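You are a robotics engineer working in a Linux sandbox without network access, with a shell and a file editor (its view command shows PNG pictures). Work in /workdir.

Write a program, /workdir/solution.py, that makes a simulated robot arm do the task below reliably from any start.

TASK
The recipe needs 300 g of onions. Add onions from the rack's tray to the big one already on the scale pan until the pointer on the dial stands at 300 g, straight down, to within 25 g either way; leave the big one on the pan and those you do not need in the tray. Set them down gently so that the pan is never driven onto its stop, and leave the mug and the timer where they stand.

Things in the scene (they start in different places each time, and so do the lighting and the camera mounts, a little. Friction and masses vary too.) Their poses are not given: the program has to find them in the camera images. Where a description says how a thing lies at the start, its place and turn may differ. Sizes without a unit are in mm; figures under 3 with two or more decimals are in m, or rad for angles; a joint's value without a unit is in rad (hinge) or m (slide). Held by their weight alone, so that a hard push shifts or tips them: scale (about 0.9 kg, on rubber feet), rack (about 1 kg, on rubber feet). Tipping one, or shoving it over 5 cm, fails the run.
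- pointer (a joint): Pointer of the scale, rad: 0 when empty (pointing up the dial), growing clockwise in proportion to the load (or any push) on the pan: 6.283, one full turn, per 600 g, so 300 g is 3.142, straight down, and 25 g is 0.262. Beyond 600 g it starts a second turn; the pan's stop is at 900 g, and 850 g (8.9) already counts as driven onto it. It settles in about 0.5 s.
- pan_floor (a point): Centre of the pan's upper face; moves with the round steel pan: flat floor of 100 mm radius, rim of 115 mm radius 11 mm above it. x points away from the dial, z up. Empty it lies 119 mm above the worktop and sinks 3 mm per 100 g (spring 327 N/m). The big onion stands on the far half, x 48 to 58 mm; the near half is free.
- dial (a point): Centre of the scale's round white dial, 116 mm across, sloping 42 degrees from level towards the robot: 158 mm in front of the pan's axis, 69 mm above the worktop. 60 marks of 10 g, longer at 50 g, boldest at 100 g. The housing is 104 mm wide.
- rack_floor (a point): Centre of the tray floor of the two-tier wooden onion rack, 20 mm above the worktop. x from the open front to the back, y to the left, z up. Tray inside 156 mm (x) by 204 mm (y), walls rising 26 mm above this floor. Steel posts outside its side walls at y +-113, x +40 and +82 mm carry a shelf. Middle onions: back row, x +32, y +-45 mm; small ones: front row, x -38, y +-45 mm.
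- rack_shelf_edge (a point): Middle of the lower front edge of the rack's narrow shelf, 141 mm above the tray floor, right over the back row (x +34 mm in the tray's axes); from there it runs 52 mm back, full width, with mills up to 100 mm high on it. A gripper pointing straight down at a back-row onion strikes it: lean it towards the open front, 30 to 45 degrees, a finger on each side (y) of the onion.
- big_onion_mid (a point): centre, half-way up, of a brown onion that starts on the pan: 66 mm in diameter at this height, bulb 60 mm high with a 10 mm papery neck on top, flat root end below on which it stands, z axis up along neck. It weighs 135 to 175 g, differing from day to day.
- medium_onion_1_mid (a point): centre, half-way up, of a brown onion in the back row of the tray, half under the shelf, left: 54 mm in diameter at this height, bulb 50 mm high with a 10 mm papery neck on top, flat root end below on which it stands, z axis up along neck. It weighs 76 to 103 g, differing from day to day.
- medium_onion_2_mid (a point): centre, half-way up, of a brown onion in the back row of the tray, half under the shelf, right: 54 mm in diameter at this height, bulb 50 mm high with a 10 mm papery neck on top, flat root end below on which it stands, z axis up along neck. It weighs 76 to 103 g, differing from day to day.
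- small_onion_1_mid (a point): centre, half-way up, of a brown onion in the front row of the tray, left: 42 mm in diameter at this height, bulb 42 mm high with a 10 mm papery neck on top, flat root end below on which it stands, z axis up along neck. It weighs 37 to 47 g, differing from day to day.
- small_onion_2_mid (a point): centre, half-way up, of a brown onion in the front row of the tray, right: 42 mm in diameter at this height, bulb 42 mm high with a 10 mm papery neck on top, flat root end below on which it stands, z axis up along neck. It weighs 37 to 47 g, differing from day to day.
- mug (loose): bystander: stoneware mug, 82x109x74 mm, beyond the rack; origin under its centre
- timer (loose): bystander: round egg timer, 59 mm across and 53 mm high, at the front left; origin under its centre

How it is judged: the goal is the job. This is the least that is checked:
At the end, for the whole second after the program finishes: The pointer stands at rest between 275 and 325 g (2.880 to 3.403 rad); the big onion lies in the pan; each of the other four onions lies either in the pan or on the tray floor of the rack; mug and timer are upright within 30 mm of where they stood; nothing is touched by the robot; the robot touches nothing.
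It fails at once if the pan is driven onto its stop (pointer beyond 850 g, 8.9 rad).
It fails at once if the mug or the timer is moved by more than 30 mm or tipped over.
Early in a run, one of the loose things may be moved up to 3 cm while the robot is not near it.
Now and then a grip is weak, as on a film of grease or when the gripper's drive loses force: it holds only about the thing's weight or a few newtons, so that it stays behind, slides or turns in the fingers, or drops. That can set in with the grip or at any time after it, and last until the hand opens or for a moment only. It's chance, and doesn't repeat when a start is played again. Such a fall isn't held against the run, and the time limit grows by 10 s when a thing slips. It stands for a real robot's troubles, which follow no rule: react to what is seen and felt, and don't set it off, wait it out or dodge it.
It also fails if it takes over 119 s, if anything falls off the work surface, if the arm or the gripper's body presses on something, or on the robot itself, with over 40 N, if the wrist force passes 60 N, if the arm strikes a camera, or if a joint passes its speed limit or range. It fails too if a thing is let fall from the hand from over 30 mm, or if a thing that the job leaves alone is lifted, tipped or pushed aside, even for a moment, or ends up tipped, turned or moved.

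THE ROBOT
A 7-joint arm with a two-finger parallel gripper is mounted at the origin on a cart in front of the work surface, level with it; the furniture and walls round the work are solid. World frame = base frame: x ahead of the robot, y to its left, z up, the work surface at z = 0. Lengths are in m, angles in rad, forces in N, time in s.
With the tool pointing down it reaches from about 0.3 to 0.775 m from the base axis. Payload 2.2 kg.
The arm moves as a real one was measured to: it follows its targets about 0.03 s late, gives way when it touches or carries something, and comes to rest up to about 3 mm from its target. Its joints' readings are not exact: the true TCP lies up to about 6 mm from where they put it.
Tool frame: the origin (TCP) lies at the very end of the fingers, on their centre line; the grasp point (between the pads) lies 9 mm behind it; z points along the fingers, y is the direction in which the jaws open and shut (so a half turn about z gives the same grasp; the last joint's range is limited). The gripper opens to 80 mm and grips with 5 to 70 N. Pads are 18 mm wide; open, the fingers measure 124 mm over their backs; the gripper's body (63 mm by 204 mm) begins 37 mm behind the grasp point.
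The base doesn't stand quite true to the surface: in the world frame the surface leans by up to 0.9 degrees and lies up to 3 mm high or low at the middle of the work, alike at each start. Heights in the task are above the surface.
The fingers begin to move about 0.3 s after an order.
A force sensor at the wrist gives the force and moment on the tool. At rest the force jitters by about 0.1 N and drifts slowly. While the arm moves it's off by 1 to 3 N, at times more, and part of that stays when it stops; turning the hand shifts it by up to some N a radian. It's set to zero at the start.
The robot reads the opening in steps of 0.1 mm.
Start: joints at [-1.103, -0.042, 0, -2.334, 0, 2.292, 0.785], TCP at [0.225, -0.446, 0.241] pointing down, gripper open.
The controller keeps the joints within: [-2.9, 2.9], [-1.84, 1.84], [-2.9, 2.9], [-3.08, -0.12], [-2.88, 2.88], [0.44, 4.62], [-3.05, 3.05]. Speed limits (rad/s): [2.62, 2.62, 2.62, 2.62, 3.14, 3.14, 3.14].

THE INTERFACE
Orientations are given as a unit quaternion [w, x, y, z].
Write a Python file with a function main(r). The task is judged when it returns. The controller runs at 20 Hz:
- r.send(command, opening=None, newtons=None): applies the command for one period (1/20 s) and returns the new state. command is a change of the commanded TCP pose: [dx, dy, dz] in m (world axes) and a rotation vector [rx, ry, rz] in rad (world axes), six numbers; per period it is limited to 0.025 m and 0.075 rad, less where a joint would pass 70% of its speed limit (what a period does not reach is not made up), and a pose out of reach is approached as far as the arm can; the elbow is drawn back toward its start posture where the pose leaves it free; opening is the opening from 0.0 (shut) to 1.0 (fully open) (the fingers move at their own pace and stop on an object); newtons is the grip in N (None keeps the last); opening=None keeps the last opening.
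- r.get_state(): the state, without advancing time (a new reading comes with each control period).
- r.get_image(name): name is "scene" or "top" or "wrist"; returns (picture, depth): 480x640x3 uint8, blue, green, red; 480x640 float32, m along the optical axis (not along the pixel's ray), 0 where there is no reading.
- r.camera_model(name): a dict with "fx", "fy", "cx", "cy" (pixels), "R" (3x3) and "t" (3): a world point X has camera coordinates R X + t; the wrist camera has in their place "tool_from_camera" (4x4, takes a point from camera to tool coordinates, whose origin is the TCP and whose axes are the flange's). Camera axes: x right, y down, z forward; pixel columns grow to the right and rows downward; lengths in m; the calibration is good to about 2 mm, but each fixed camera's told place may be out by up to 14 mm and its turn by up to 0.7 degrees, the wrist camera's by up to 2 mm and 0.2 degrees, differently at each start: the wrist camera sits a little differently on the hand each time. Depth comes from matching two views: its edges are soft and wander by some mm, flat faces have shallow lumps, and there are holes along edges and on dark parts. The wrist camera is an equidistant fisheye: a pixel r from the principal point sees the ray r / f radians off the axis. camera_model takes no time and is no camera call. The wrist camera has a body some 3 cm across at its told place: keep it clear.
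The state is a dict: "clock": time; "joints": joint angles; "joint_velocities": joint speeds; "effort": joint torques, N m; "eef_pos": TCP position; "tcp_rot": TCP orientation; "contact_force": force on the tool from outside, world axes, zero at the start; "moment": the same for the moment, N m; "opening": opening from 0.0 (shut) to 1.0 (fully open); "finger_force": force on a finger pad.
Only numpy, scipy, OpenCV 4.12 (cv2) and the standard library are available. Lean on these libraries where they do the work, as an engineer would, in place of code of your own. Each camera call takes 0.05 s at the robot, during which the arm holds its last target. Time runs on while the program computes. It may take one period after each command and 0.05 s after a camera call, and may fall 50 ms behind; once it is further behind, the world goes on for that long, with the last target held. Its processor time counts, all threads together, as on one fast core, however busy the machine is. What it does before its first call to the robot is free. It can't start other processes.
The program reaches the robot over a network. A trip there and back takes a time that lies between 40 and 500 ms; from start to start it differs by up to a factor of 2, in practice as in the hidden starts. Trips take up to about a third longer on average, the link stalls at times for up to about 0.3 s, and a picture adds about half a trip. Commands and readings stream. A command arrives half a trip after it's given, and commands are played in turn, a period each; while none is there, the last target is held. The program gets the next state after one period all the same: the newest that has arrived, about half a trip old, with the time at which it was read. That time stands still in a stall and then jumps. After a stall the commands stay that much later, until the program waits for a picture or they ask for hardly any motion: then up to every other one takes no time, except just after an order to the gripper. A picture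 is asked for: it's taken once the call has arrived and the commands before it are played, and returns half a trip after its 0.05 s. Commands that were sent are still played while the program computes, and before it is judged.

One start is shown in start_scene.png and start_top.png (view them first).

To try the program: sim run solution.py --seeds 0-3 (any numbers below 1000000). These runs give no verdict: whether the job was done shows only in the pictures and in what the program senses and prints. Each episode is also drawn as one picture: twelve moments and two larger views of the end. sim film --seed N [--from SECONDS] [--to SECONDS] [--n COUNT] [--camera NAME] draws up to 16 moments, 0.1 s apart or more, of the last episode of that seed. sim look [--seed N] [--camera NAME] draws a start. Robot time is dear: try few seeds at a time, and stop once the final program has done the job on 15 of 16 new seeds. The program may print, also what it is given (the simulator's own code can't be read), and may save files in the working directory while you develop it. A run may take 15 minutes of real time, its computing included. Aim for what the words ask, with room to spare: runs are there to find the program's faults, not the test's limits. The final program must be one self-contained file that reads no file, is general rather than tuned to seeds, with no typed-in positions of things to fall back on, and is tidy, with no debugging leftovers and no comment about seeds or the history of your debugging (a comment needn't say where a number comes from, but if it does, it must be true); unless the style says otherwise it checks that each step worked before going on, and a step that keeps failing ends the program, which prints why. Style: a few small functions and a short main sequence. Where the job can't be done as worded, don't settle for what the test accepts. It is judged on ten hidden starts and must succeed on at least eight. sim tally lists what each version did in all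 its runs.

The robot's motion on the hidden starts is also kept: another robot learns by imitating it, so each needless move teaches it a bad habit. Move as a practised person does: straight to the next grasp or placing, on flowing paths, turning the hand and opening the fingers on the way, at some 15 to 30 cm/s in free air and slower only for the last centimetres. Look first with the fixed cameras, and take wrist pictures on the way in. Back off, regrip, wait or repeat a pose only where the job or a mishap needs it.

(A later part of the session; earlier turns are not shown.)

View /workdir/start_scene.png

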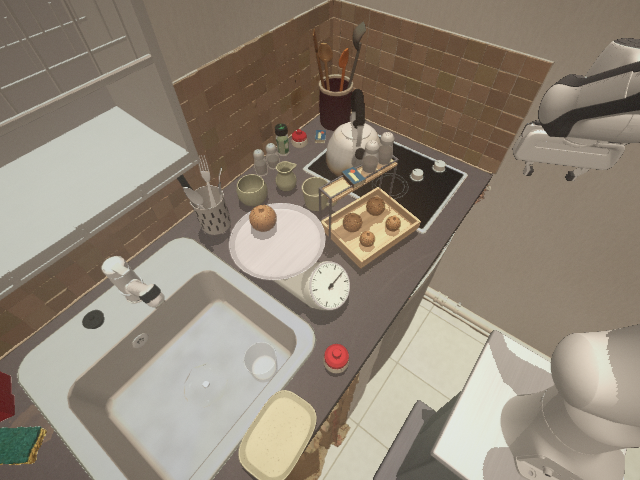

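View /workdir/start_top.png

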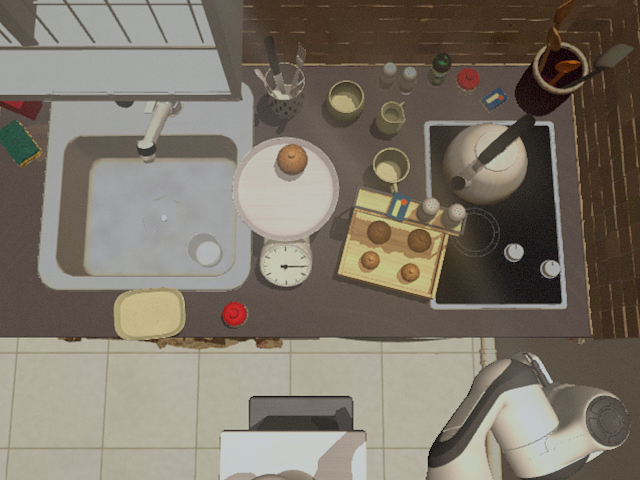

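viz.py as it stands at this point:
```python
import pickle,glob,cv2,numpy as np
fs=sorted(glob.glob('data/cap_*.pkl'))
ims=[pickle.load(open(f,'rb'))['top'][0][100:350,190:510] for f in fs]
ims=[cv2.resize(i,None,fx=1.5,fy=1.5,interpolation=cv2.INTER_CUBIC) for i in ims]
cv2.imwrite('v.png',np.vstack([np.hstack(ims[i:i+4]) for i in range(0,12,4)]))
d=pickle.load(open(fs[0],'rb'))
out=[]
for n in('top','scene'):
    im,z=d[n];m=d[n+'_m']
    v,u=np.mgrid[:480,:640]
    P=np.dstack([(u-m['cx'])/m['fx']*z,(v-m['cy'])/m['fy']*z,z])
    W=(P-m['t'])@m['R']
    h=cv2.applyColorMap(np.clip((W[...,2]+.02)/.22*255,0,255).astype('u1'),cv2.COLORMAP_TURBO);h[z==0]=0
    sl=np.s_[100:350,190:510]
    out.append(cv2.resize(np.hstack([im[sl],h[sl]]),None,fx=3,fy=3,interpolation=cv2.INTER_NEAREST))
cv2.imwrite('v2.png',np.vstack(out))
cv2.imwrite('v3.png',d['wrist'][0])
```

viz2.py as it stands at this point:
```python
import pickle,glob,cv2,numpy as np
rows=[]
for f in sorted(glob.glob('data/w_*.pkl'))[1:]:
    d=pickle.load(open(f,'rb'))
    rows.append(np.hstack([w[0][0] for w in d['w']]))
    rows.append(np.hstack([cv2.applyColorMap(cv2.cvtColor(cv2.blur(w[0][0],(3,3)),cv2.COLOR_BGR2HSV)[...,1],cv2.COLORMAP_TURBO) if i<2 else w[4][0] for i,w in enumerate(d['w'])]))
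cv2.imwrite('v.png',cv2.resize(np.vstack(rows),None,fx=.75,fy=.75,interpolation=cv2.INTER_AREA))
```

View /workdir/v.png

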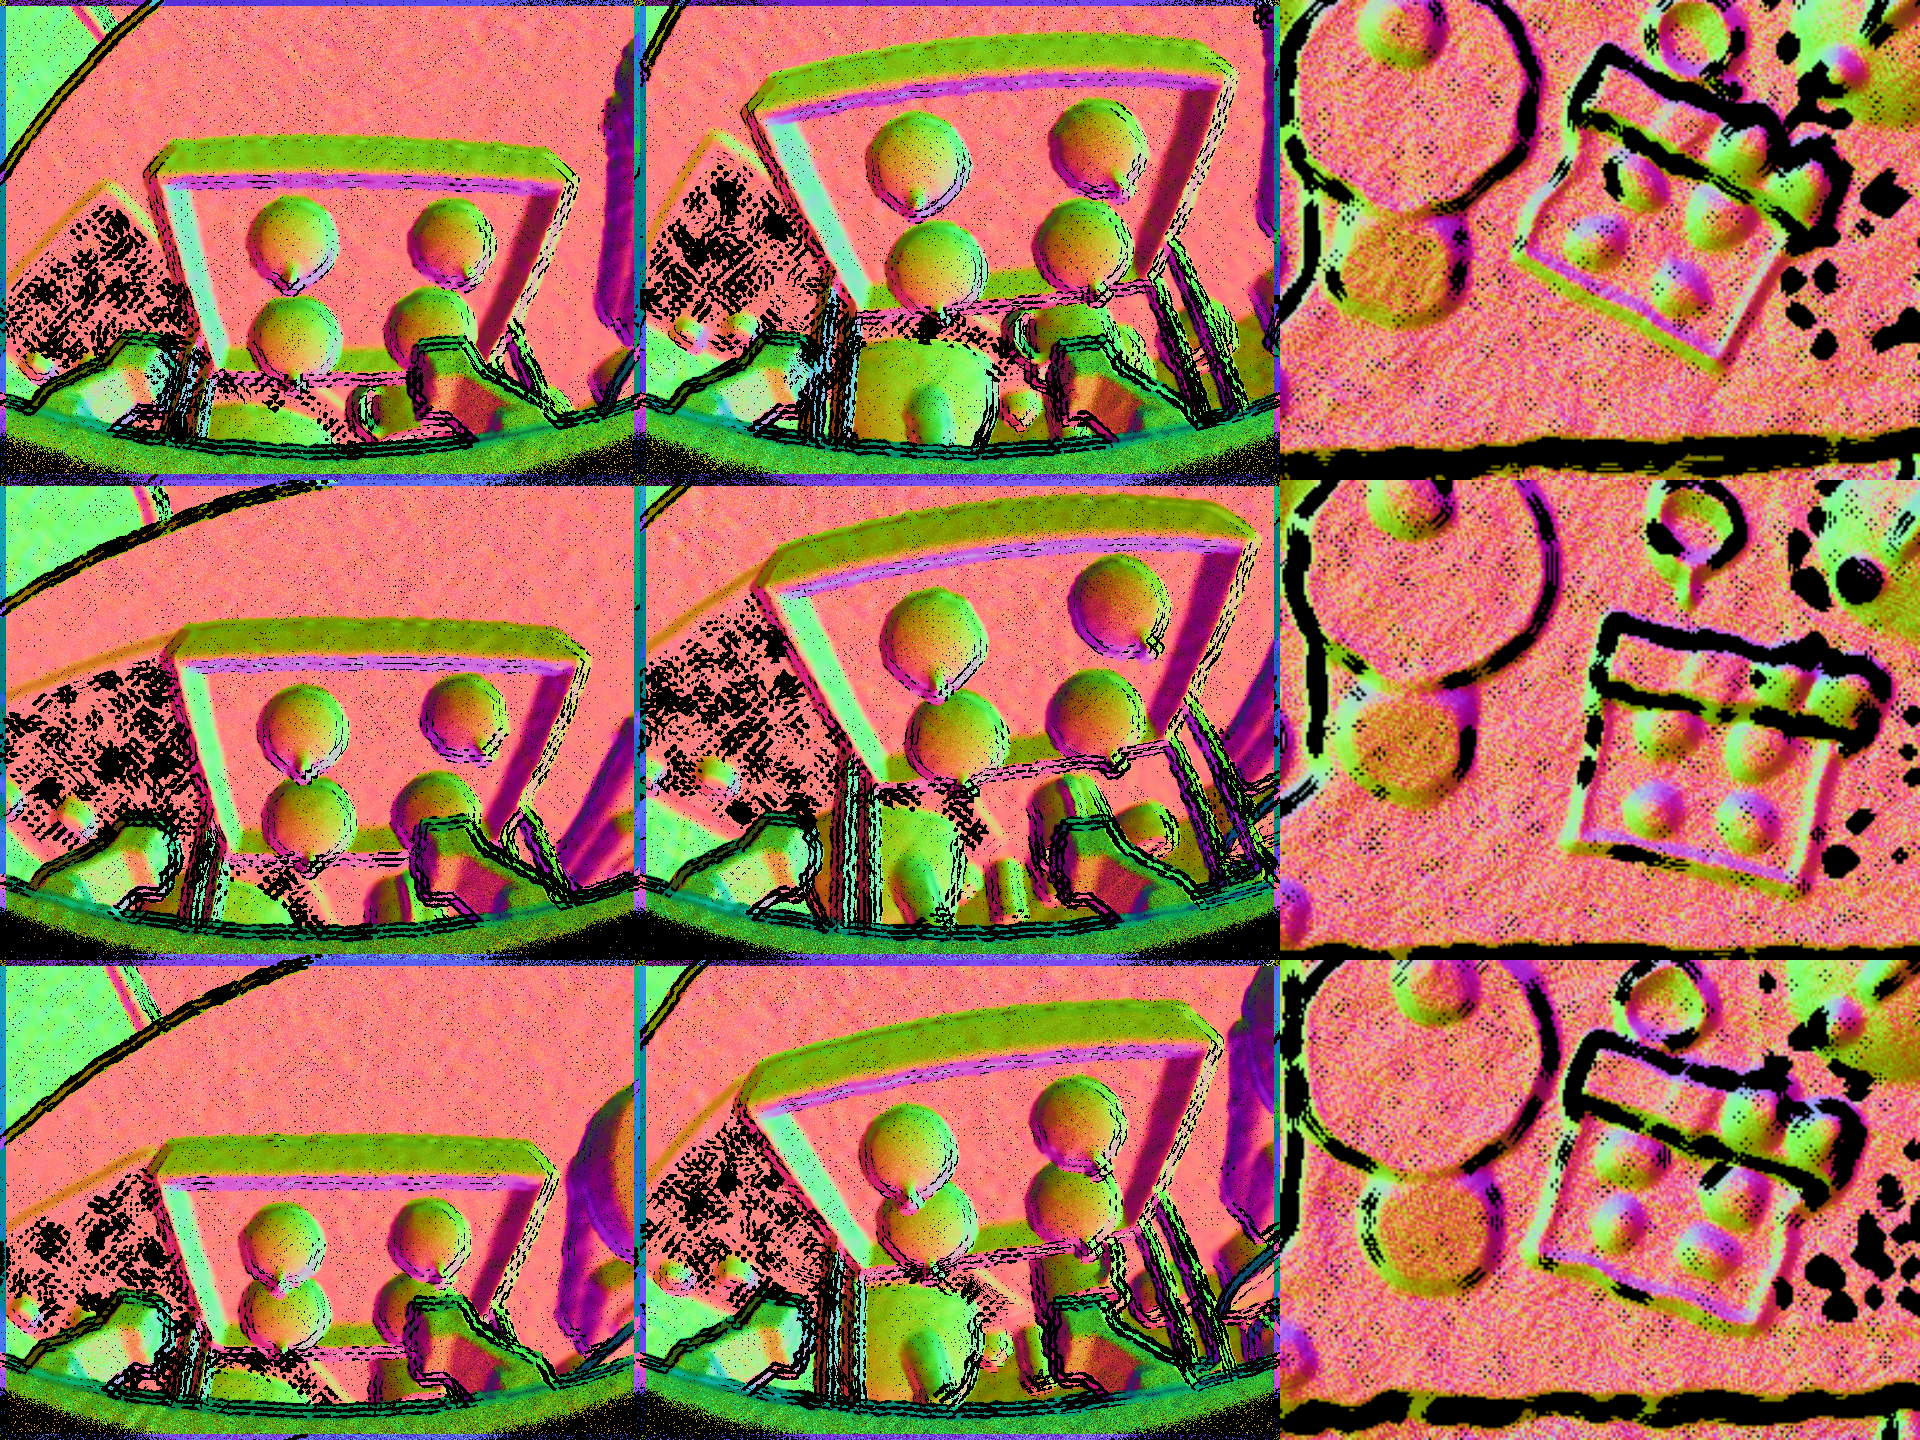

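```bash
cd /workdir; cat > solution.py <<'E'
"""Weigh out 300 g of onions.

The big onion, a small one and a middle one weigh 248 to 325 g together, and if that is
under 275 g the other small one makes up the rest. So: add a small onion, add a middle
one, read the dial, and add the second small one only if it is needed.

A hand pose is [x, y, z, heading, lean, spin]: the grasp point, the direction in which the
fingers slant (measured from "away from the base"), their angle from the vertical, and the
turn about them. At spin 0 the wrist camera is under the hand, away from the rack's shelf.
A frame is [x, y, z, yaw]. A ball, be it an onion or an obstacle, is [x, y, z, radius].
"""
from itertools import product
from types import SimpleNamespace

import cv2
import numpy as np
from scipy.optimize import least_squares
from scipy.spatial import cKDTree
from scipy.spatial.transform import Rotation

cv2.setNumThreads(1)

SMALL, MIDDLE, BIG = RADII = 0.021, 0.027, 0.033
HALF_HEIGHT = {SMALL: 0.021, MIDDLE: 0.025}
ENOUGH, TOO_MUCH = 277.5, 325.0                 # g; ENOUGH plus a small onion is not TOO_MUCH
TRAY_Z, TRAY_HALF, WALL_HEIGHT = 0.020, np.array([0.078, 0.102]), 0.026
PAN_Z, PAN_RADIUS, RIM_HEIGHT = 0.114, 0.115, 0.011     # PAN_Z: under the big onion's weight
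DIAL, DIAL_SLOPE = np.array([-0.158, 0.0, 0.069 - PAN_Z]), np.radians(42)

PERIOD, FULL_OPENING, TIP = 0.05, 0.080, 0.009
FAST, NEAR, SLOW, TURN_RATE = 0.26, 0.16, 0.06, 1.4     # m/s, and rad/s
GRIP, KNOCK = 25.0, 15.0                        # N
PLAY = 0.018                                    # the jaws open this much wider than an onion
STEEP = np.radians(15)                          # the lean where nothing is overhead
MAX_TRIES = 7

ROWS, COLS = np.mgrid[:480, :640].astype(np.float32)


class Failure(Exception):
    """The job cannot go on."""


class Mishap(Exception):
    """A step went wrong; look again and retry."""


# ---------------------------------------------------------------- geometry

def to_world(frame, points):
    return Rotation.from_euler("z", frame[3]).apply(points) + frame[:3]


def to_local(frame, points):
    return Rotation.from_euler("z", -frame[3]).apply(points[..., :3] - frame[:3])


def attitude(pose):
    x, y, _, heading, lean, spin = np.transpose(pose)
    return Rotation.from_euler("ZYZ", np.stack([np.arctan2(y, x) + heading, np.pi - lean, spin], -1))


def shifted(pose, offset):
    return pose + np.r_[offset, 0, 0, 0]


def backed(pose, distance):
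    """The pose drawn back along the fingers."""
    return shifted(pose, attitude(pose).apply([0, 0, -distance]))


def in_tray(world, onion):
    return np.all(abs(to_local(world.rack, onion)) < [*TRAY_HALF, 0.07])


def in_pan(world, onion):
    x, y, z = to_local(world.pan, onion)
    return np.hypot(x, y) < PAN_RADIUS and z > 0


# ---------------------------------------------------------------- motion

class Arm:
    """Streams smooth paths to the controller and keeps track of the commanded pose."""

    BLEND = np.hanning(10)[1:-1] / np.hanning(10).sum()
    FINGER_LEAD = 5                             # periods by which a finger order is given early

    def __init__(self, r):
        self.r = r
        state = r.get_state()
        self.pose = np.r_[state["eef_pos"] + [0, 0, TIP], 0, 0, state["joints"][6] + 0.75 * np.pi]

    def gap(self):
        return self.r.get_state()["opening"] * FULL_OPENING

    def step(self, pose, gap=None):
        old, new = attitude(self.pose), attitude(pose)
        shift = pose[:3] - self.pose[:3] + new.apply([0, 0, TIP]) - old.apply([0, 0, TIP])
        opening = None if gap is None else min(gap / FULL_OPENING, 1.0)
        self.pose = pose
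        return self.r.send(np.r_[shift, (new * old.inv()).as_rotvec()], opening, GRIP)

    def hold(self, periods, gap=None):
        for _ in range(periods):
            self.step(self.pose, gap)

    def sample(self, legs):
        """One pose per period along (pose, speed) legs, corners not yet rounded."""
        poses, times = [self.pose], [0.0]
        for pose, speed in legs:
            turns = attitude(np.linspace(poses[-1], pose, 6))
            angle = (turns[1:] * turns[:-1].inv()).magnitude().sum()
            length = np.linalg.norm(pose[:3] - poses[-1][:3])
            times.append(times[-1] + max(length / speed, angle / TURN_RATE))
            poses.append(pose)
        clock = np.arange(PERIOD, times[-1] + len(self.BLEND) * PERIOD, PERIOD)
        return np.transpose([np.interp(clock, times, column) for column in np.transpose(poses)])

    def move(self, legs, gap=None, end_gap=None, min_gap=0.0):
        """Flow through the legs, setting the jaws to `gap` on the way and to `end_gap` on
        arrival. Brakes and raises Mishap on a knock, or if the jaws shut past `min_gap`."""
        samples, recent = self.sample(legs), [self.pose] * len(self.BLEND)
        force, trouble = self.r.get_state()["contact_force"], None
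        for i, pose in enumerate(samples):
            if end_gap is not None and len(samples) - i <= self.FINGER_LEAD:
                gap = end_gap
            recent = recent[1:] + [pose]
            state = self.step(self.BLEND @ recent, gap)
            if np.linalg.norm(state["contact_force"] - force) > KNOCK:
                trouble = "the hand met something"
            elif state["opening"] * FULL_OPENING < min_gap:
                trouble = "the onion slipped out"
            if trouble:
                for _ in self.BLEND:
                    recent = recent[1:] + [pose]
                    self.step(self.BLEND @ recent)
                raise Mishap(trouble)

    def look(self):
        """Take a wrist picture, and take up the pose at which the arm has come to rest."""
        image, depth = self.r.get_image("wrist")
        state = self.r.get_state()
        turn = Rotation.from_quat(state["tcp_rot"], scalar_first=True)
        point = state["eef_pos"] - turn.apply([0, 0, TIP])
        heading, tilt, spin = turn.as_euler("ZYZ")
        self.pose = np.r_[point, heading - np.arctan2(point[1], point[0]), np.pi - tilt, spin]
        return wrist_view(image, depth, self.r.camera_model("wrist"), turn, state["eef_pos"])


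# ---------------------------------------------------------------- seeing

def make_view(image, depth, x, y, turn, eye):
    """A picture with each pixel's ray and point in the world, given its ray (x, y, 1)."""
    rays = cv2.transform(cv2.merge([x, y, np.ones_like(x)]), turn)
    points = rays * np.where(depth > 0, depth, np.nan)[..., None] + eye.astype(np.float32)
    hue, saturation, value = cv2.split(cv2.cvtColor(cv2.blur(image, (3, 3)), cv2.COLOR_BGR2HSV))
    brown = (hue > 6) & (hue < 35) & (saturation > 70) & (value > 25)
    return SimpleNamespace(image=image, rays=rays, eye=eye, points=points, hue=hue,
                           saturation=saturation, value=value, brown=brown)


def wrist_view(image, depth, model, turn, tcp):
    x, y = (COLS - float(model["cx"])) / float(model["fx"]), (ROWS - float(model["cy"])) / float(model["fy"])
    angle = cv2.magnitude(x, y) + 1e-6
    stretch, mount = np.tan(angle) / angle, model["tool_from_camera"]
    return make_view(image, depth, x * stretch, y * stretch,
                     turn.as_matrix() @ mount[:3, :3], tcp + turn.apply(mount[:3, 3]))


def top_view(r, model):
    x, y = (COLS - float(model["cx"])) / float(model["fx"]), (ROWS - float(model["cy"])) / float(model["fy"])
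    return make_view(*r.get_image("top"), x, y, model["R"].T, -model["R"].T @ model["t"])


def fit_worktop(view):
    """Coefficients of the worktop's plane z = a x + b y + c as this view sees it."""
    points = view.points[::4, ::4].reshape(-1, 3)
    points = points[(abs(points[:, 2]) < 0.04) & (np.hypot(points[:, 0], points[:, 1]) > 0.35)]
    basis, plane = np.c_[points[:, :2], np.ones(len(points))], [0, 0, np.median(points[:, 2])]
    for tolerance in (0.02, 0.01, 0.005, 0.003):
        near = abs(basis @ plane - points[:, 2]) < tolerance
        plane = np.linalg.lstsq(basis[near], points[near, 2], rcond=None)[0]
    return plane.astype(np.float32)


def level(view, plane):
    view.points[..., 2] -= view.points[..., :2] @ plane[:2] + plane[2]
    return view


def find_pan(view):
    """The pan's frame: a disc at the pan's height, with the sloping dial in front of it."""
    cell, corner = 0.002, np.array([0.2, -0.6])
    height = view.points[..., 2]
    cells = ((view.points[abs(height - PAN_Z - 0.005) < 0.016][:, :2] - corner) / cell).astype(int)
    grid = np.zeros((400, 600), np.float32)
    grid[tuple(cells[np.all((cells >= 0) & (cells < grid.shape), axis=1)].T)] = 1
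    radius = np.hypot(*np.mgrid[-65:66, -65:66]) * cell
    disc = np.select([radius < PAN_RADIUS, radius < 0.13], [1, -1]) / np.sum(radius < PAN_RADIUS)
    _, score, _, best = cv2.minMaxLoc(cv2.filter2D(cv2.dilate(grid, np.ones((2, 2))), -1, disc))
    centre = corner + np.array(best[::-1]) * cell
    x, y, z = (view.points[(height > 0.03) & (height < 0.11) & ~view.brown] - [*centre, PAN_Z]).T
    along = -np.hypot(x, y) - DIAL[0]
    dial = (x < 0) & (abs(along) < 0.035) & (abs(z - DIAL[2] - along * np.tan(DIAL_SLOPE)) < 0.008)
    if score < 0.5 or dial.sum() < 200:
        raise Failure("cannot find the scale")
    return np.r_[centre, PAN_Z, np.median(np.arctan2(-y[dial], -x[dial]))]


def find_rack(view):
    """The tray's frame, from the outline of the largest low patch of wood."""
    height = view.points[..., 2]
    wood = (view.brown & (height > 0.008) & (height < 0.09)).astype(np.uint8)
    count, labels, stats, _ = cv2.connectedComponentsWithStats(
        cv2.morphologyEx(wood, cv2.MORPH_OPEN, np.ones((3, 3))))
    for label in 1 + np.argsort(-stats[1:, cv2.CC_STAT_AREA])[:3]:
        centre, sides, degrees = cv2.minAreaRect(view.points[labels == label][:, :2].copy())
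        depth, width = sorted(sides)
        if 0.21 < width < 0.25 and 0.11 < depth < 0.20:
            yaw = np.radians((degrees + 90 * (sides[0] > sides[1]) + 90) % 180 - 90)
            front_to_centre = TRAY_HALF[0] + width / 2 - TRAY_HALF[1]   # the shelf hides the back
            return np.r_[to_world(np.r_[centre, TRAY_Z, yaw], [front_to_centre - depth / 2, 0, 0]), yaw]
    raise Failure("cannot find the rack")


def refine_rack(view, rack, onions):
    """Fit the tray's floor and the tops of its walls to a wrist picture."""
    points = view.points[::3, ::3][view.brown[::3, ::3]].astype(float)
    local = to_local(rack, points)
    near = np.all(abs(local) < [0.13, 0.15, 0.045], axis=1)
    for onion in onions:
        near &= np.linalg.norm(points - onion[:3], axis=1) > onion[3] + 0.008
    inside = near & np.all(abs(local[:, :2]) < TRAY_HALF - 0.03, axis=1)
    if inside.sum() < 100:
        return None
    floor = np.median(points[inside, 2])
    tops = points[near & (abs(points[:, 2] - floor - WALL_HEIGHT) < 0.005)]

    def off_wall(guess):
        return (abs(to_local(np.insert(guess, 2, 0), tops)[:, :2]) - TRAY_HALF - 0.004).max(axis=1)

    if len(tops) < 100:
        return None
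    fit = least_squares(off_wall, rack[[0, 1, 3]], loss="soft_l1", f_scale=0.003)
    return np.insert(fit.x, 2, floor) if np.median(abs(fit.fun)) < 0.005 else None


def fit_ball(points, centre, radius=None):
    """Least-squares ball through points; of the given radius, or else of any."""
    def misfit(ball):
        return np.linalg.norm(points - ball[:3], axis=1) - (radius or ball[3])

    start = centre if radius else np.r_[centre, np.linalg.norm(points - centre, axis=1).mean()]
    return least_squares(misfit, start, method="lm").x


def wrist_onions(view):
    """Onions in a wrist picture: the inward normals of an onion's skin meet at its centre."""
    points = view.points[::4, ::4].astype(float)
    normals = np.cross(np.gradient(points, axis=1), np.gradient(points, axis=0))
    area = np.linalg.norm(normals, axis=2) + 1e-12
    keep = view.brown[::4, ::4] & (area < 4e-5) & (np.linalg.norm(points - view.eye, axis=2) < 0.36)
    points, normals, area = points[keep], normals[keep] / area[keep, None], area[keep]
    votes = points + normals * (SMALL + MIDDLE) / 2
    tree, onions = cKDTree(votes), []
    seeds = votes[::6]
    support = tree.query_ball_point(seeds, 0.006, return_length=True) * area[::6]
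    while len(seeds) and support.max() > 4e-4:
        seed = seeds[support.argmax()]
        support[np.linalg.norm(seeds - seed, axis=1) < 0.03] = 0
        skin = tree.query_ball_point(seed, 0.011)
        if len(skin) < 40:
            continue
        ball = fit_ball(points[skin], seed)
        radius = min(RADII, key=lambda known: abs(known - ball[3]))
        misfit = np.linalg.norm(points[skin] - ball[:3], axis=1) - ball[3]
        if abs(radius - ball[3]) < 0.004 and misfit.std() < 0.0012:
            onions.append(np.r_[fit_ball(points[skin], ball[:3], radius), radius])
    return onions


def top_onions(r, world):
    """Onions outside the rack, on the pan or astray, as brown discs in a new top picture."""
    view = level(top_view(r, world.top_model), world.worktop)
    points = view.points + world.top_error.astype(np.float32)
    mask = view.brown & (view.saturation > 100) & (view.hue < 24) & (abs(points[..., 2] - 0.11) < 0.10)
    mask[mask] = (np.any(abs(to_local(world.rack, points[mask])[:, :2]) > TRAY_HALF + 0.02, axis=1)
                  & (np.linalg.norm(points[mask] - world.pan[:3], axis=1) < 0.45))
    mask = cv2.morphologyEx(mask.astype(np.uint8), cv2.MORPH_CLOSE, np.ones((3, 3)))
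    depth_in, onions = cv2.distanceTransform(mask, cv2.DIST_L2, 5), []
    while True:
        _, pixels, _, (col, row) = cv2.minMaxLoc(depth_in)
        if pixels < 6:
            return onions
        cv2.circle(depth_in, (col, row), int(1.6 * pixels), 0, -1)
        top = np.nanmedian(points[row - 3:row + 4, col - 3:col + 4], axis=(0, 1))
        size = pixels * np.linalg.norm(top - view.eye) / world.top_model["fx"]
        radius = min(RADII, key=lambda known: abs(known - size))
        onion = np.r_[top + view.rays[row, col] * radius, radius]
        if in_pan(world, onion) or onion[2] < 0.045:
            onions.append(onion)


def pan_height(view, world, spot):
    """Height of the pan's floor round a spot, from a wrist picture."""
    points = view.points[::2, ::2][~view.brown[::2, ::2]]
    floor = ((np.linalg.norm(points[:, :2] - spot[:2], axis=1) < 0.05) & (abs(points[:, 2] - world.pan[2]) < 0.02)
             & (np.linalg.norm(points[:, :2] - world.pan[:2], axis=1) < 0.09))
    if floor.sum() < 200:
        raise Failure("cannot see the pan's floor under the onion")
    return np.median(points[floor, 2])


def dial_grams(view, world):
    """The pointer's angle against the dial's marks, in grams; None if it is not clear."""
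    centre = to_world(world.pan, DIAL)
    face = view.points[::3, ::3].reshape(-1, 3)
    face = face[np.linalg.norm(face - centre, axis=1) < 0.04]
    if len(face) < 300:
        return None
    centre = face.mean(axis=0)
    normal = np.linalg.eigh(np.cov(face.T))[1][:, 0]
    right = np.cross([0, 0, 1], normal * np.sign(normal[2])) / np.hypot(*normal[:2])
    up = np.cross(normal * np.sign(normal[2]), right)

    grey = cv2.cvtColor(view.image, cv2.COLOR_BGR2GRAY)
    ink = grey < 0.35 * cv2.morphologyEx(grey, cv2.MORPH_CLOSE, np.ones((35, 35)))
    thickness = cv2.distanceTransform(ink.astype(np.uint8), cv2.DIST_L2, 5)[ink]
    rays = view.rays[ink]
    hits = view.eye + rays * ((centre - view.eye) @ normal / (rays @ normal))[:, None] - centre
    spots = hits @ up + 1j * (hits @ right)             # complex; the angle is clockwise from up
    thickness[abs(spots) > 0.03] = 0
    if thickness.max(initial=0) < 4:
        return None
    spots -= spots[thickness > 0.8 * thickness.max()].mean()        # the hub
    pointer = np.angle(spots[(abs(spots) > 0.018) & (abs(spots) < 0.037)])
    marks = np.angle(spots[(abs(spots) > 0.046) & (abs(spots) < 0.052)])
    if min(len(pointer), len(marks)) < 30:
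        return None
    pointer, marks = np.exp(1j * pointer).mean(), np.exp(12j * marks).mean()    # 12 long marks
    if abs(pointer) < 0.98 or abs(marks) < 0.15:
        return None
    return (np.angle(pointer) - np.angle(marks) / 12) % (2 * np.pi) * 600 / (2 * np.pi)


def survey(r):
    """Place the scale, the rack and the things round them from the top camera."""
    model = r.camera_model("top")
    view = top_view(r, model)
    worktop = fit_worktop(view)
    level(view, worktop)
    pan, rack = find_pan(view), find_rack(view)
    points = view.points[::5, ::5].reshape(-1, 3)
    points = points[abs(points[:, 2] - 0.11) < 0.09]
    clutter = (np.any(abs(to_local(rack, points)[:, :2]) > TRAY_HALF + 0.035, axis=1)
               & (np.linalg.norm(points[:, :2] - pan[:2], axis=1) > PAN_RADIUS + 0.01))
    return SimpleNamespace(top_model=model, worktop=worktop, top_error=np.zeros(3), top_rack=rack,
                           rack=rack, pan=pan, clutter=points[clutter], tray=[], outside=[], aligned=False)


def update_tray(view, world):
    """Correct the rack's place and its onions from a wrist picture; returns all onions seen.
    The first correction also tells by how much the top camera is out."""
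    onions = wrist_onions(view)
    rack = refine_rack(view, world.rack, onions)
    if rack is not None:
        if not world.aligned:
            world.top_error, world.aligned = rack[:3] - world.rack[:3], True
            world.pan[:3] += world.top_error
            world.clutter += world.top_error
        world.rack = rack
    if not world.aligned:
        raise Failure("the wrist camera cannot find the tray")
    return onions


# ---------------------------------------------------------------- planning

def rail(corners, radius):
    """A chain of balls along a polyline."""
    pieces = [np.linspace(a, b, 2 + int(np.linalg.norm(np.subtract(b, a)) / 0.008))
              for a, b in zip(corners, corners[1:])]
    return np.insert(np.vstack(pieces), 3, radius, axis=1)


def rack_balls():
    def frame(x0, x1, y, z):
        return rail([(x0, y, z), (x0, -y, z), (x1, -y, z), (x1, y, z), (x0, y, z)], 0.004)

    posts = [rail([(x, y, 0), (x, y, 0.175)], 0.004) for x in (0.040, 0.082) for y in (-0.113, 0.113)]
    mills = [rail([(0.06, y, 0.17), (0.06, y, 0.235)], 0.022) for y in (-0.085, -0.06, -0.035)]
    return np.vstack([frame(-0.082, 0.082, 0.106, 0.022), frame(0.038, 0.082, 0.113, 0.145),
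                      frame(0.038, 0.082, 0.113, 0.175), *posts, *mills])


RACK_BALLS = rack_balls()
RIM_BALLS = rail([(0.112 * np.cos(a), 0.112 * np.sin(a), 0.008) for a in np.linspace(0, 2 * np.pi, 49)], 0.003)


def obstacles(world, but=None):
    """Everything the hand must miss, except the onion `but`."""
    balls = [np.c_[to_world(world.rack, RACK_BALLS[:, :3]), RACK_BALLS[:, 3]],
             np.c_[to_world(world.pan, RIM_BALLS[:, :3]), RIM_BALLS[:, 3]],
             np.insert(world.clutter, 3, 0.004, axis=1)]
    for onion in world.tray + world.outside:
        if onion is not but:
            balls += [onion, np.r_[onion[:2], onion[2] + onion[3] + 0.004, 0.005]]      # bulb, neck
    return np.vstack(balls)


def clearance(poses, balls, gap, held=0.0):
    """For each pose, the least distance from the balls to the hand and the onion it holds."""
    boxes = np.array([[(-0.010, gap / 2, -0.012), (0.010, gap / 2 + 0.014, TIP)],       # finger tip
                      [(-0.011, gap / 2, -0.037), (0.011, gap / 2 + 0.022, -0.012)],    # finger
                      [(-0.023, 0.0, -0.125), (0.023, 0.103, -0.037)],                  # body
                      [(-0.045, 0.0, -0.250), (0.045, 0.090, -0.100)],                  # wrist
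                      [(0.057, 0.0, -0.099), (0.088, 0.027, -0.067)]], np.float32)      # camera
    balls = balls[cKDTree(poses[:, :3]).query(balls[:, :3])[0] < 0.22].astype(np.float32)
    offsets = balls[:, :3] - poses[:, None, :3].astype(np.float32)
    x, y, z = np.moveaxis(offsets @ attitude(poses).as_matrix().astype(np.float32), 2, 0).copy()
    y = abs(y)
    squares = [sum((v - np.clip(v, a, b)) ** 2 for v, a, b in zip((x, y, z), low, high)) for low, high in boxes]
    distance = np.sqrt(np.min(squares, axis=0))
    if held:
        distance = np.minimum(distance, np.sqrt(x * x + y * y + z * z) - held)
    return (distance - balls[:, 3]).min(axis=1, initial=1.0)


def allowed(angles):
    """Hand attitudes that keep the jaws about level and the last joint inside its range."""
    heading, lean, spin = angles.T
    return (abs(np.sin(lean) * np.sin(spin)) < 0.19) & (heading - spin < 0.4)


GRASP_ANGLES = np.radians(list(product(range(-12, 13, 4), (15, 30, 38), range(-20, 41, 10)))
                          + list(product([0], [8], range(-20, 161, 12))))
GRASP_ANGLES = GRASP_ANGLES[allowed(GRASP_ANGLES)]


def plan_grasp(world, onion):
    """The best grasp of an onion, and its merit: clearance, less a charge for awkwardness.
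    A slant across the arm's plane is charged most, as the stretched wrist makes it with effort."""
    poses = np.c_[np.tile(onion[:3] + [0, 0, 0.002], (len(GRASP_ANGLES), 1)), GRASP_ANGLES]
    room = clearance(poses, obstacles(world, onion), 2 * onion[3] + PLAY)
    heading, lean, spin = GRASP_ANGLES.T
    merit = np.minimum(room, 0.013) - 0.04 * abs(heading) * np.sin(lean) - 0.003 * abs(spin) - 0.004 * abs(lean - STEEP)
    merit[room < 0.001] = -np.inf
    return poses[merit.argmax()], merit.max()


def plan_placing(world, grasp, radius):
    """A pose on the pan's near half with room for the hand and with the onion upright as it
    was taken. Spots to the left are used first, so that later onions need not pass over them."""
    spots = np.array([(x, y, HALF_HEIGHT[radius]) for x in np.arange(-0.07, -0.01, 0.012)
                      for y in np.arange(-0.06, 0.061, 0.012) if np.hypot(x, y) < 0.098 - radius])
    angles = np.array([(heading, *grasp[4:]) for heading in np.radians([0, -8, 8])])
    pairs = np.array([np.r_[spot, turn] for spot in spots for turn in angles[allowed(angles)]])
    poses = np.c_[to_world(world.pan, pairs[:, :3]), pairs[:, 3:]]
    room = clearance(poses, obstacles(world), 2 * radius + PLAY, radius)
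    merit = np.minimum(room, 0.016) + 0.03 * pairs[:, 1] + 0.03 * pairs[:, 0] - 0.02 * abs(pairs[:, 3])
    if room[merit.argmax()] < 0.002:
        raise Failure("there is no room on the pan")
    return poses[merit.argmax()]


def route(balls, start, goal, gap, held=0.0):
    """Legs from start to goal: straight if that is clear, else by the shortest clear bend
    towards the robot or upwards."""
    paths = [[start, goal]]
    for share, inward, rise in product((0.3, 0.7), (0.0, 0.03, 0.06, 0.10), (0.0, 0.04)):
        via = start + share * (goal - start)
        via[:2] *= 1 - inward / np.hypot(*via[:2])
        via[2] = max(start[2], goal[2]) + rise
        paths.append([start, via, goal])
    paths.sort(key=lambda path: np.linalg.norm(np.diff(path, axis=0)[:, :3], axis=1).sum())
    wanted = min(0.022, clearance(np.array([start, goal]), balls, gap, held).min() - 0.003)
    best, best_room = None, 0.003
    for path in paths:
        poses = np.vstack([np.linspace(a, b, 10) for a, b in zip(path, path[1:])])
        room = clearance(poses, balls, gap, held).min()
        if room > best_room:
            best, best_room = path, room
        if best and room >= wanted:
            break
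    if best is None:
        raise Failure("there is no clear way for the hand")
    return [(pose, FAST) for pose in best[1:]]


def tray_lookout(world):
    """On the way in to the front right of the tray; the wrist camera sees all of it from here."""
    return backed(np.r_[to_world(world.rack, [-0.038, -0.045, SMALL]), 0, STEEP, 0], 0.11)


def dial_lookout(world):
    return np.r_[to_world(world.pan, [-0.135, -0.01, 0.11]), 0, STEEP, 0]


def next_onion(world):
    """A stray onion first; else a small one, then a middle one, then the other small one."""
    strays = [onion for onion in world.outside if not in_pan(world, onion)]
    left = [onion[3] for onion in world.tray]
    size = MIDDLE if left.count(MIDDLE) == 2 and left.count(SMALL) < 2 else SMALL
    choice = strays or [onion for onion in world.tray if onion[3] == size]
    if not choice:
        raise Failure("no onion of the size needed is left in the tray")
    return max(choice, key=lambda onion: plan_grasp(world, onion)[1] - 0.02 * to_local(world.rack, onion)[1])


# ---------------------------------------------------------------- steps

def go(arm, world, goal, gap=None):
    """Take the empty hand to a pose, first drawing it back from whatever it is close to."""
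    balls, jaws = obstacles(world), FULL_OPENING
    cramped = clearance(arm.pose[None], balls, arm.gap(), SMALL)[0] < 0.01
    legs = [(backed(arm.pose, 0.06), NEAR)] if cramped else []
    arm.move(legs + route(balls, legs[0][0] if legs else arm.pose, goal, jaws), gap)


def look_at_tray(arm, world):
    go(arm, world, tray_lookout(world), 2 * SMALL + PLAY)
    world.tray = [onion for onion in update_tray(arm.look(), world) if in_tray(world, onion)]


def sight(arm, world, onion):
    """Go to just short of an onion and measure it anew, with its neighbours, from there."""
    grasp, _ = plan_grasp(world, onion)
    go(arm, world, backed(grasp, 0.09), 2 * onion[3] + PLAY)
    seen = update_tray(arm.look(), world)
    for known in world.tray + world.outside:
        match = min(seen, key=lambda new: np.linalg.norm(new[:3] - known[:3]), default=None)
        if match is not None and np.linalg.norm(match[:3] - known[:3]) < 0.036:
            known[:] = match
        elif known is onion:
            raise Mishap("the onion is not where it was")


def pick(arm, world, onion):
    """Close on an onion; the top camera checks the pan while the fingers shut."""
    grasp, merit = plan_grasp(world, onion)
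    if merit == -np.inf:
        raise Failure("the fingers cannot get round the onion")
    arm.move([(backed(grasp, 0.055), NEAR), (backed(grasp, 0.015), NEAR), (grasp, SLOW)],
             gap=2 * onion[3] + PLAY, end_gap=0.0)
    arm.hold(4)
    world.outside = [seen for seen in top_onions(arm.r, world) if in_pan(world, seen)]
    placing = plan_placing(world, grasp, onion[3])
    for _ in range(20):
        if arm.r.get_state()["finger_force"] > 0 or arm.gap() < onion[3]:
            break
        arm.hold(1)
    if not 1.5 * onion[3] < arm.gap() < 2 * onion[3] + 0.012:
        raise Mishap("the fingers missed the onion")
    world.tray = [other for other in world.tray if other is not onion]
    return placing


def carry(arm, world, placing, radius):
    """Draw the onion out along the fingers and bring it over its spot, just clear of the rim."""
    above = shifted(placing, [0, 0, RIM_HEIGHT + 0.024])
    out = backed(arm.pose, (above[2] - arm.pose[2]) / np.cos(arm.pose[4]))
    out[3] = 0
    arm.move([(backed(arm.pose, 0.015), 2 * SLOW), (backed(arm.pose, 0.06), FAST), (out, FAST)]
             + route(obstacles(world), out, above, 2 * radius, radius), min_gap=radius)


def set_down(arm, world, placing, radius):
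    """Measure the gap between the held onion and the pan, close it, and let go."""
    view = arm.look()
    if arm.gap() < radius:
        raise Mishap("the onion slipped out")
    held = [onion[:3] for onion in wrist_onions(view) if np.linalg.norm(onion[:3] - arm.pose[:3]) < radius]
    centre = held[0] if held else arm.pose[:3]
    world.pan[2] = pan_height(view, world, placing)
    rest = np.r_[placing[:2], world.pan[2] + HALF_HEIGHT[radius] - 0.001]
    down = shifted(arm.pose, rest - centre)
    arm.move([(shifted(down, [0, 0, 0.01]), 2 * SLOW), (down, SLOW)], end_gap=2 * radius + PLAY)
    arm.hold(6)
    world.outside.append(np.r_[rest, radius])


def weigh(arm, world):
    """Draw back to where the wrist camera faces the dial, and read it."""
    go(arm, world, dial_lookout(world))
    for _ in range(3):
        grams = dial_grams(arm.look(), world)
        if grams is not None:
            print(f"the dial shows {grams:.1f} g")
            return grams
    raise Failure("cannot read the dial")


def recover(arm, world):
    """Open the hand, withdraw, and find out where the onions are now."""
    arm.hold(10, FULL_OPENING - 0.008)
    arm.look()
    look_at_tray(arm, world)
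    world.outside = top_onions(arm.r, world)


def ready_to_weigh(world):
    return (sum(onion[3] == MIDDLE for onion in world.tray) < 2
            and all(in_pan(world, onion) for onion in world.outside))


def weigh_out(r):
    world, arm = survey(r), Arm(r)
    arm.move([(tray_lookout(world), FAST)], gap=2 * SMALL + PLAY)
    world.tray = [onion for onion in update_tray(arm.look(), world) if in_tray(world, onion)]
    sighted = True
    for _ in range(MAX_TRIES):
        try:
            onion = next_onion(world)
            if not (sighted and in_tray(world, onion)):
                sight(arm, world, onion)
            placing = pick(arm, world, onion)
            carry(arm, world, placing, onion[3])
            set_down(arm, world, placing, onion[3])
            sighted = False
        except Mishap as mishap:
            print(f"{mishap}; looking again")
            recover(arm, world)
            sighted = True
        if ready_to_weigh(world):
            grams, sighted = weigh(arm, world), False
            if grams > TOO_MUCH:
                raise Failure("the pan holds too much")
            if grams >= ENOUGH:
                return
    raise Failure("too many mishaps")


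def main(r):
    try:
        weigh_out(r)
        print("done")
    except (Failure, Mishap) as reason:
        print(f"stopped: {reason}")
E
cat > t1.py <<'E'
import pickle,glob,time,numpy as np,solution as S
from scipy.spatial.transform import Rotation
np.set_printoptions(linewidth=200,suppress=True,precision=1)
class R:
    def __init__(s,d):s.d=d
    def get_image(s,n):return s.d[n]
    def camera_model(s,n):return s.d[n+'_m']
def T(f,*a):
    t=time.process_time();o=f(*a);print(f'   [{f.__name__} {1e3*(time.process_time()-t):.0f}ms]',end='');return o
for f in sorted(glob.glob('data/cap_*.pkl')):
    r=R(pickle.load(open(f,'rb')));w=T(S.survey,r);o=T(S.top_onions,r,w)
    print(w.pan*[1e3,1e3,1e3,57.3],w.rack*[1e3,1e3,1e3,57.3],len(w.clutter),[np.r_[S.to_local(w.pan,x),x[3]]*1e3 for x in o])
for f in sorted(glob.glob('data/w_*.pkl')):
    d=pickle.load(open(f,'rb'));r=R(d);w=S.survey(r);print(f,w.rack*[1e3,1e3,1e3,57.3])
    for k in range(4):
        s=d['w'][k][1+1];v=T(S.wrist_view,*d['w'][k][0],d['wrist_m'],Rotation.from_quat(s['tcp_rot'],scalar_first=True),s['eef_pos'])
        if k<2:
            o=T(S.update_tray,v,w);print(w.rack*[1e3,1e3,1e3,57.3])
            for x in sorted(o,key=lambda x:(x[3],x[1])):print('      ',x*1e3,S.to_local(w.rack,x)*1e3)
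            w.tray=o
            for x in o:
                g,m=T(S.plan_grasp,w,x);print(S.to_local(w.rack,x)*1e3,np.degrees(g[3:]),m*1e3,S.clearance(g[None],S.obstacles(w,x),2*x[3]+S.PLAY)*1e3)
        elif k==2:print(T(S.pan_height,v,w,S.to_world(w.pan,[-.045,0,0])),w.pan,[x*1e3 for x in S.wrist_onions(v)])
        else:print(T(S.dial_grams,v,w))
E
OPENBLAS_NUM_THREADS=1 python3 t1.py
```

```text
   [survey 68ms]   [top_onions 28ms][634.   20.  114.    2.1] [ 581.1 -217.7   20.   -22.3] 1702 [array([46.1, -1.8, 32.3, 27. ]), array([385.4,  48.6, -76.6,  27. ]), array([385.6, -22.8, -86.1,  21. ])]
   [survey 50ms]   [top_onions 35ms][704.   38.  114.   -5.2] [ 550.  -192.5   20.   -28.3] 1735 [array([56.6, -0.2, 27.2, 33. ])]
   [survey 65ms]   [top_onions 34ms][686.   36.  114.   -5.1] [ 567.8 -197.7   20.   -30.9] 1783 [array([51.4,  6.2, 24.2, 33. ])]
   [survey 47ms]   [top_onions 28ms][704.  36. 114.  -1.] [ 501.6 -198.5   20.   -29.9] 1720 [array([46.6, 19.8, 32. , 27. ]), array([ 316.3, -197.7,  -76. ,   27. ]), array([311.4,  48.9, -84. ,  21. ]), array([312. , -11.8, -83.4,  21. ])]
   [survey 94ms]   [top_onions 69ms][706.   30.  114.   -2.5] [ 523.1 -228.5   20.   -12. ] 1767 [array([50.9, 15.1, 34.6, 27. ])]
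   [survey 90ms]   [top_onions 33ms][654.   24.  114.    3.4] [ 524.6 -204.7   20.   -20.4] 1788 [array([ 52. , -18.1,  32. ,  27. ]), array([351.2, -68.3, -93.2,  21. ])]
   [survey 69ms]   [top_onions 47ms][666.  -22.  114.    0.6] [ 494.9 -239.1   20.   -28.3] 1749 [array([ 51.1, -16.6,  31.1,  27. ]), array([358. , 103.6, -72.6,  27. ])]
   [survey 82ms]   [top_onions 33ms][652.   36.  114.   -6.2] [ 479.7 -220.1   20.   -29.1] 1770 [array([58.6,  4.3, 25.1, 33. ]), array([358.4, -42.6, -84.9,  21. ]), array([342.8,  86.2, -95.6,  21. ]), array([345.9,  25.4, -77.2,  21. ])]
   [survey 59ms]   [top_onions 26ms][698.   42.  114.   -4.1] [ 549.  -208.    20.    -8.3] 1831 [array([49.5,  0.9, 26.5, 27. ]), array([324.3,  78.1, -75.8,  27. ])]
   [survey 52ms]   [top_onions 30ms][712.   32.  114.   -5.9] [ 534.6 -232.8   20.    -9. ] 1654 [array([50.5, 21.1, 33.9, 27. ]), array([295.2,  96.8, -72.3,  27. ])]
   [survey 75ms]   [top_onions 38ms][718.   30.  114.    5.4] [ 524.7 -225.3   20.    -6.5] 1785 [array([43.6, -4.5, 31.1, 27. ]), array([315.1, -42.4, -84.9,  21. ])]
   [survey 51ms]   [top_onions 25ms][670.   -2.  114.    0.9] [ 481.3 -222.    20.   -20.1] 1816 [array([46.7,  8.7, 27.7, 27. ]), array([348.8,  90.3, -74.9,  27. ])]
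data/w_35377.pkl [ 567.8 -197.7   20.   -30.9]
   [wrist_view 26ms]   [update_tray 36ms][ 557.4 -201.    28.3  -31.4]
       [ 502.9 -217.    50.    21. ] [-38.2 -42.1  21.7]
       [ 548.6 -142.5   49.    21. ] [-38.   45.4  20.7]
       [ 568.5 -259.    53.4   27. ] [ 39.7 -43.7  25.2]
       [ 610.2 -178.5   52.9   27. ] [33.3 46.8 24.6]
   [plan_grasp 6ms][ 39.7 -43.7  25.2] [ 0. 38. 10.] -0.33215924884255577 [1.8]
   [plan_grasp 5ms][-38.2 -42.1  21.7] [  0.  15. -10.] 12.132003992465245 [12.7]
   [plan_grasp 6ms][-38.   45.4  20.7] [ 0.  8. -8.] 8.300000645640482 [9.2]
   [plan_grasp 6ms][33.3 46.8 24.6] [-4. 38. 10.] -1.9718181961710257 [1.9]
   [wrist_view 19ms]   [update_tray 38ms][ 556.1 -200.2   28.   -31.4]
       [ 501.7 -216.1   49.7   21. ] [-38.1 -41.9  21.7]
       [ 547.  -141.9   49.    21. ] [-38.1  45.1  20.9]
       [ 567.  -258.3   52.9   27. ] [ 39.6 -43.9  24.9]
       [ 608.7 -177.8   52.3   27. ] [33.3 46.6 24.2]
       [ 733.2 -235.2   51.8   33. ] [169.4  62.4  23.7]
   [plan_grasp 6ms][33.3 46.6 24.2] [-4. 38. 10.] -2.210855173462133 [1.6]
   [plan_grasp 4ms][-38.1 -41.9  21.7] [  0.  15. -10.] 12.285171165731656 [12.8]
   [plan_grasp 5ms][ 39.6 -43.9  24.9] [ 0. 38. 10.] -0.652990562571842 [1.5]
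   [plan_grasp 5ms][-38.1  45.1  20.9] [ 0.  8. -8.] 8.186534822407355 [9.1]
   [plan_grasp 7ms][169.4  62.4  23.7] [-12.  15. -20.] -inf [-4.]
   [wrist_view 16ms]   [pan_height 9ms]0.119291045 [ 0.7  0.   0.1 -0.1] [array([730.1,  32.4, 148.9,  33. ]), array([ 609.6, -177.4,   51.6,   27. ]), array([ 548.3, -141.9,   47.7,   21. ])]
   [wrist_view 13ms]   [dial_grams 9ms]154.37612966790155
data/w_38352.pkl [ 523.1 -228.5   20.   -12. ]
   [wrist_view 13ms]   [update_tray 33ms][ 515.9 -225.3   30.8  -12.3]
       [ 472.2 -263.5   52.7   21. ] [-34.6 -46.6  21.9]
       [ 483.8 -176.4   51.    21. ] [-41.8  40.9  20.2]
       [ 543.3 -277.3   55.7   27. ] [ 37.8 -45.   24.9]
       [ 561.2 -193.7   54.1   27. ] [37.5 40.5 23.3]
   [plan_grasp 6ms][ 37.8 -45.   24.9] [ 8. 30.  0.] -2.5662781036806135 [1.3]
   [plan_grasp 5ms][-34.6 -46.6  21.9] [ 0. 15. 10.] 10.229604407814252 [10.8]
   [plan_grasp 5ms][-41.8  40.9  20.2] [ 4. 15. 10.] 11.104076541170773 [12.4]
   [plan_grasp 6ms][37.5 40.5 23.3] [  0.  38. -10.] -0.5971736067074125 [1.5]
   [wrist_view 16ms]   [update_tray 44ms][ 519.1 -219.9   34.5  -12.2]
       [ 475.2 -258.9   56.7   21. ] [-34.6 -47.4  22.2]
       [ 486.3 -171.7   54.2   21. ] [-42.3  40.2  19.7]
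       [ 546.4 -272.5   59.9   27. ] [ 37.8 -45.6  25.3]
       [ 564.2 -188.8   57.8   27. ] [37.5 40.  23.3]
   [plan_grasp 6ms][ 37.8 -45.6  25.3] [ 8. 30.  0.] -2.232708159775737 [1.6]
   [plan_grasp 5ms][-34.6 -47.4  22.2] [ 0. 15. 10.] 10.08077347245525 [10.6]
   [plan_grasp 5ms][37.5 40.  23.3] [  0.  38. -10.] -0.674488281561691 [1.5]
   [plan_grasp 5ms][-42.3  40.2  19.7] [ 0. 15.  0.] 11.174114421010017 [11.2]
   [wrist_view 12ms]   [pan_height 9ms]0.121056385 [ 0.7  0.   0.1 -0. ] [array([ 562.1, -193.2,   55.7,   27. ]), array([751.6,  39.7, 150.5,  33. ]), array([ 744. , -216.2,   62.7,   33. ]), array([ 747. , -219.4,   32. ,   33. ])]
   [wrist_view 11ms]   [dial_grams 9ms]None
data/w_40188.pkl [ 524.6 -204.7   20.   -20.4]
   [wrist_view 13ms]   [update_tray 30ms][ 533.9 -223.8   29.3  -21.4]
       [ 489.9 -253.4   51.5   21. ] [-30.2 -43.7  22.2]
       [ 518.6 -171.6   49.7   21. ] [-33.3  43.   20.4]
       [ 544.8 -277.5   54.7   27. ] [ 29.7 -46.   25.4]
       [ 580.8 -191.2   53.7   27. ] [31.9 47.4 24.4]
   [plan_grasp 5ms][-33.3  43.   20.4] [-4. 15. 20.] 11.230043596399234 [13.5]
   [plan_grasp 4ms][-30.2 -43.7  22.2] [ 0. 15. 20.] 11.424021973544574 [12.5]
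   [plan_grasp 4ms][ 29.7 -46.   25.4] [ 4. 30.  0.] 3.341822214123117 [5.8]
   [plan_grasp 4ms][31.9 47.4 24.4] [-12.  15. -20.] -inf [-13.5]
   [wrist_view 10ms]   [update_tray 38ms][ 535.1 -221.5   32.7  -21.3]
       [ 490.9 -251.4   54.7   21. ] [-30.2 -43.9  22. ]
       [ 519.6 -169.8   53.2   21. ] [-33.2  42.6  20.5]
       [ 546.  -275.3   58.1   27. ] [ 29.8 -46.1  25.4]
       [ 581.7 -189.4   56.4   27. ] [31.7 46.8 23.7]
   [plan_grasp 5ms][-33.2  42.6  20.5] [-4. 15. 20.] 11.230043596399234 [13.8]
   [plan_grasp 6ms][-30.2 -43.9  22. ] [ 0. 15. 20.] 11.028608485394932 [12.1]
   [plan_grasp 4ms][ 29.8 -46.1  25.4] [ 0. 30.  0.] 3.8801200606765525 [4.9]
   [plan_grasp 6ms][31.7 46.8 23.7] [-12.  15. -20.] -inf [-13.9]
   [wrist_view 11ms]   [pan_height 8ms]0.12129102 [0.7 0.  0.1 0.1] [array([719.6, -11.2, 151.4,  33. ])]
   [wrist_view 14ms]   [dial_grams 8ms]None
```

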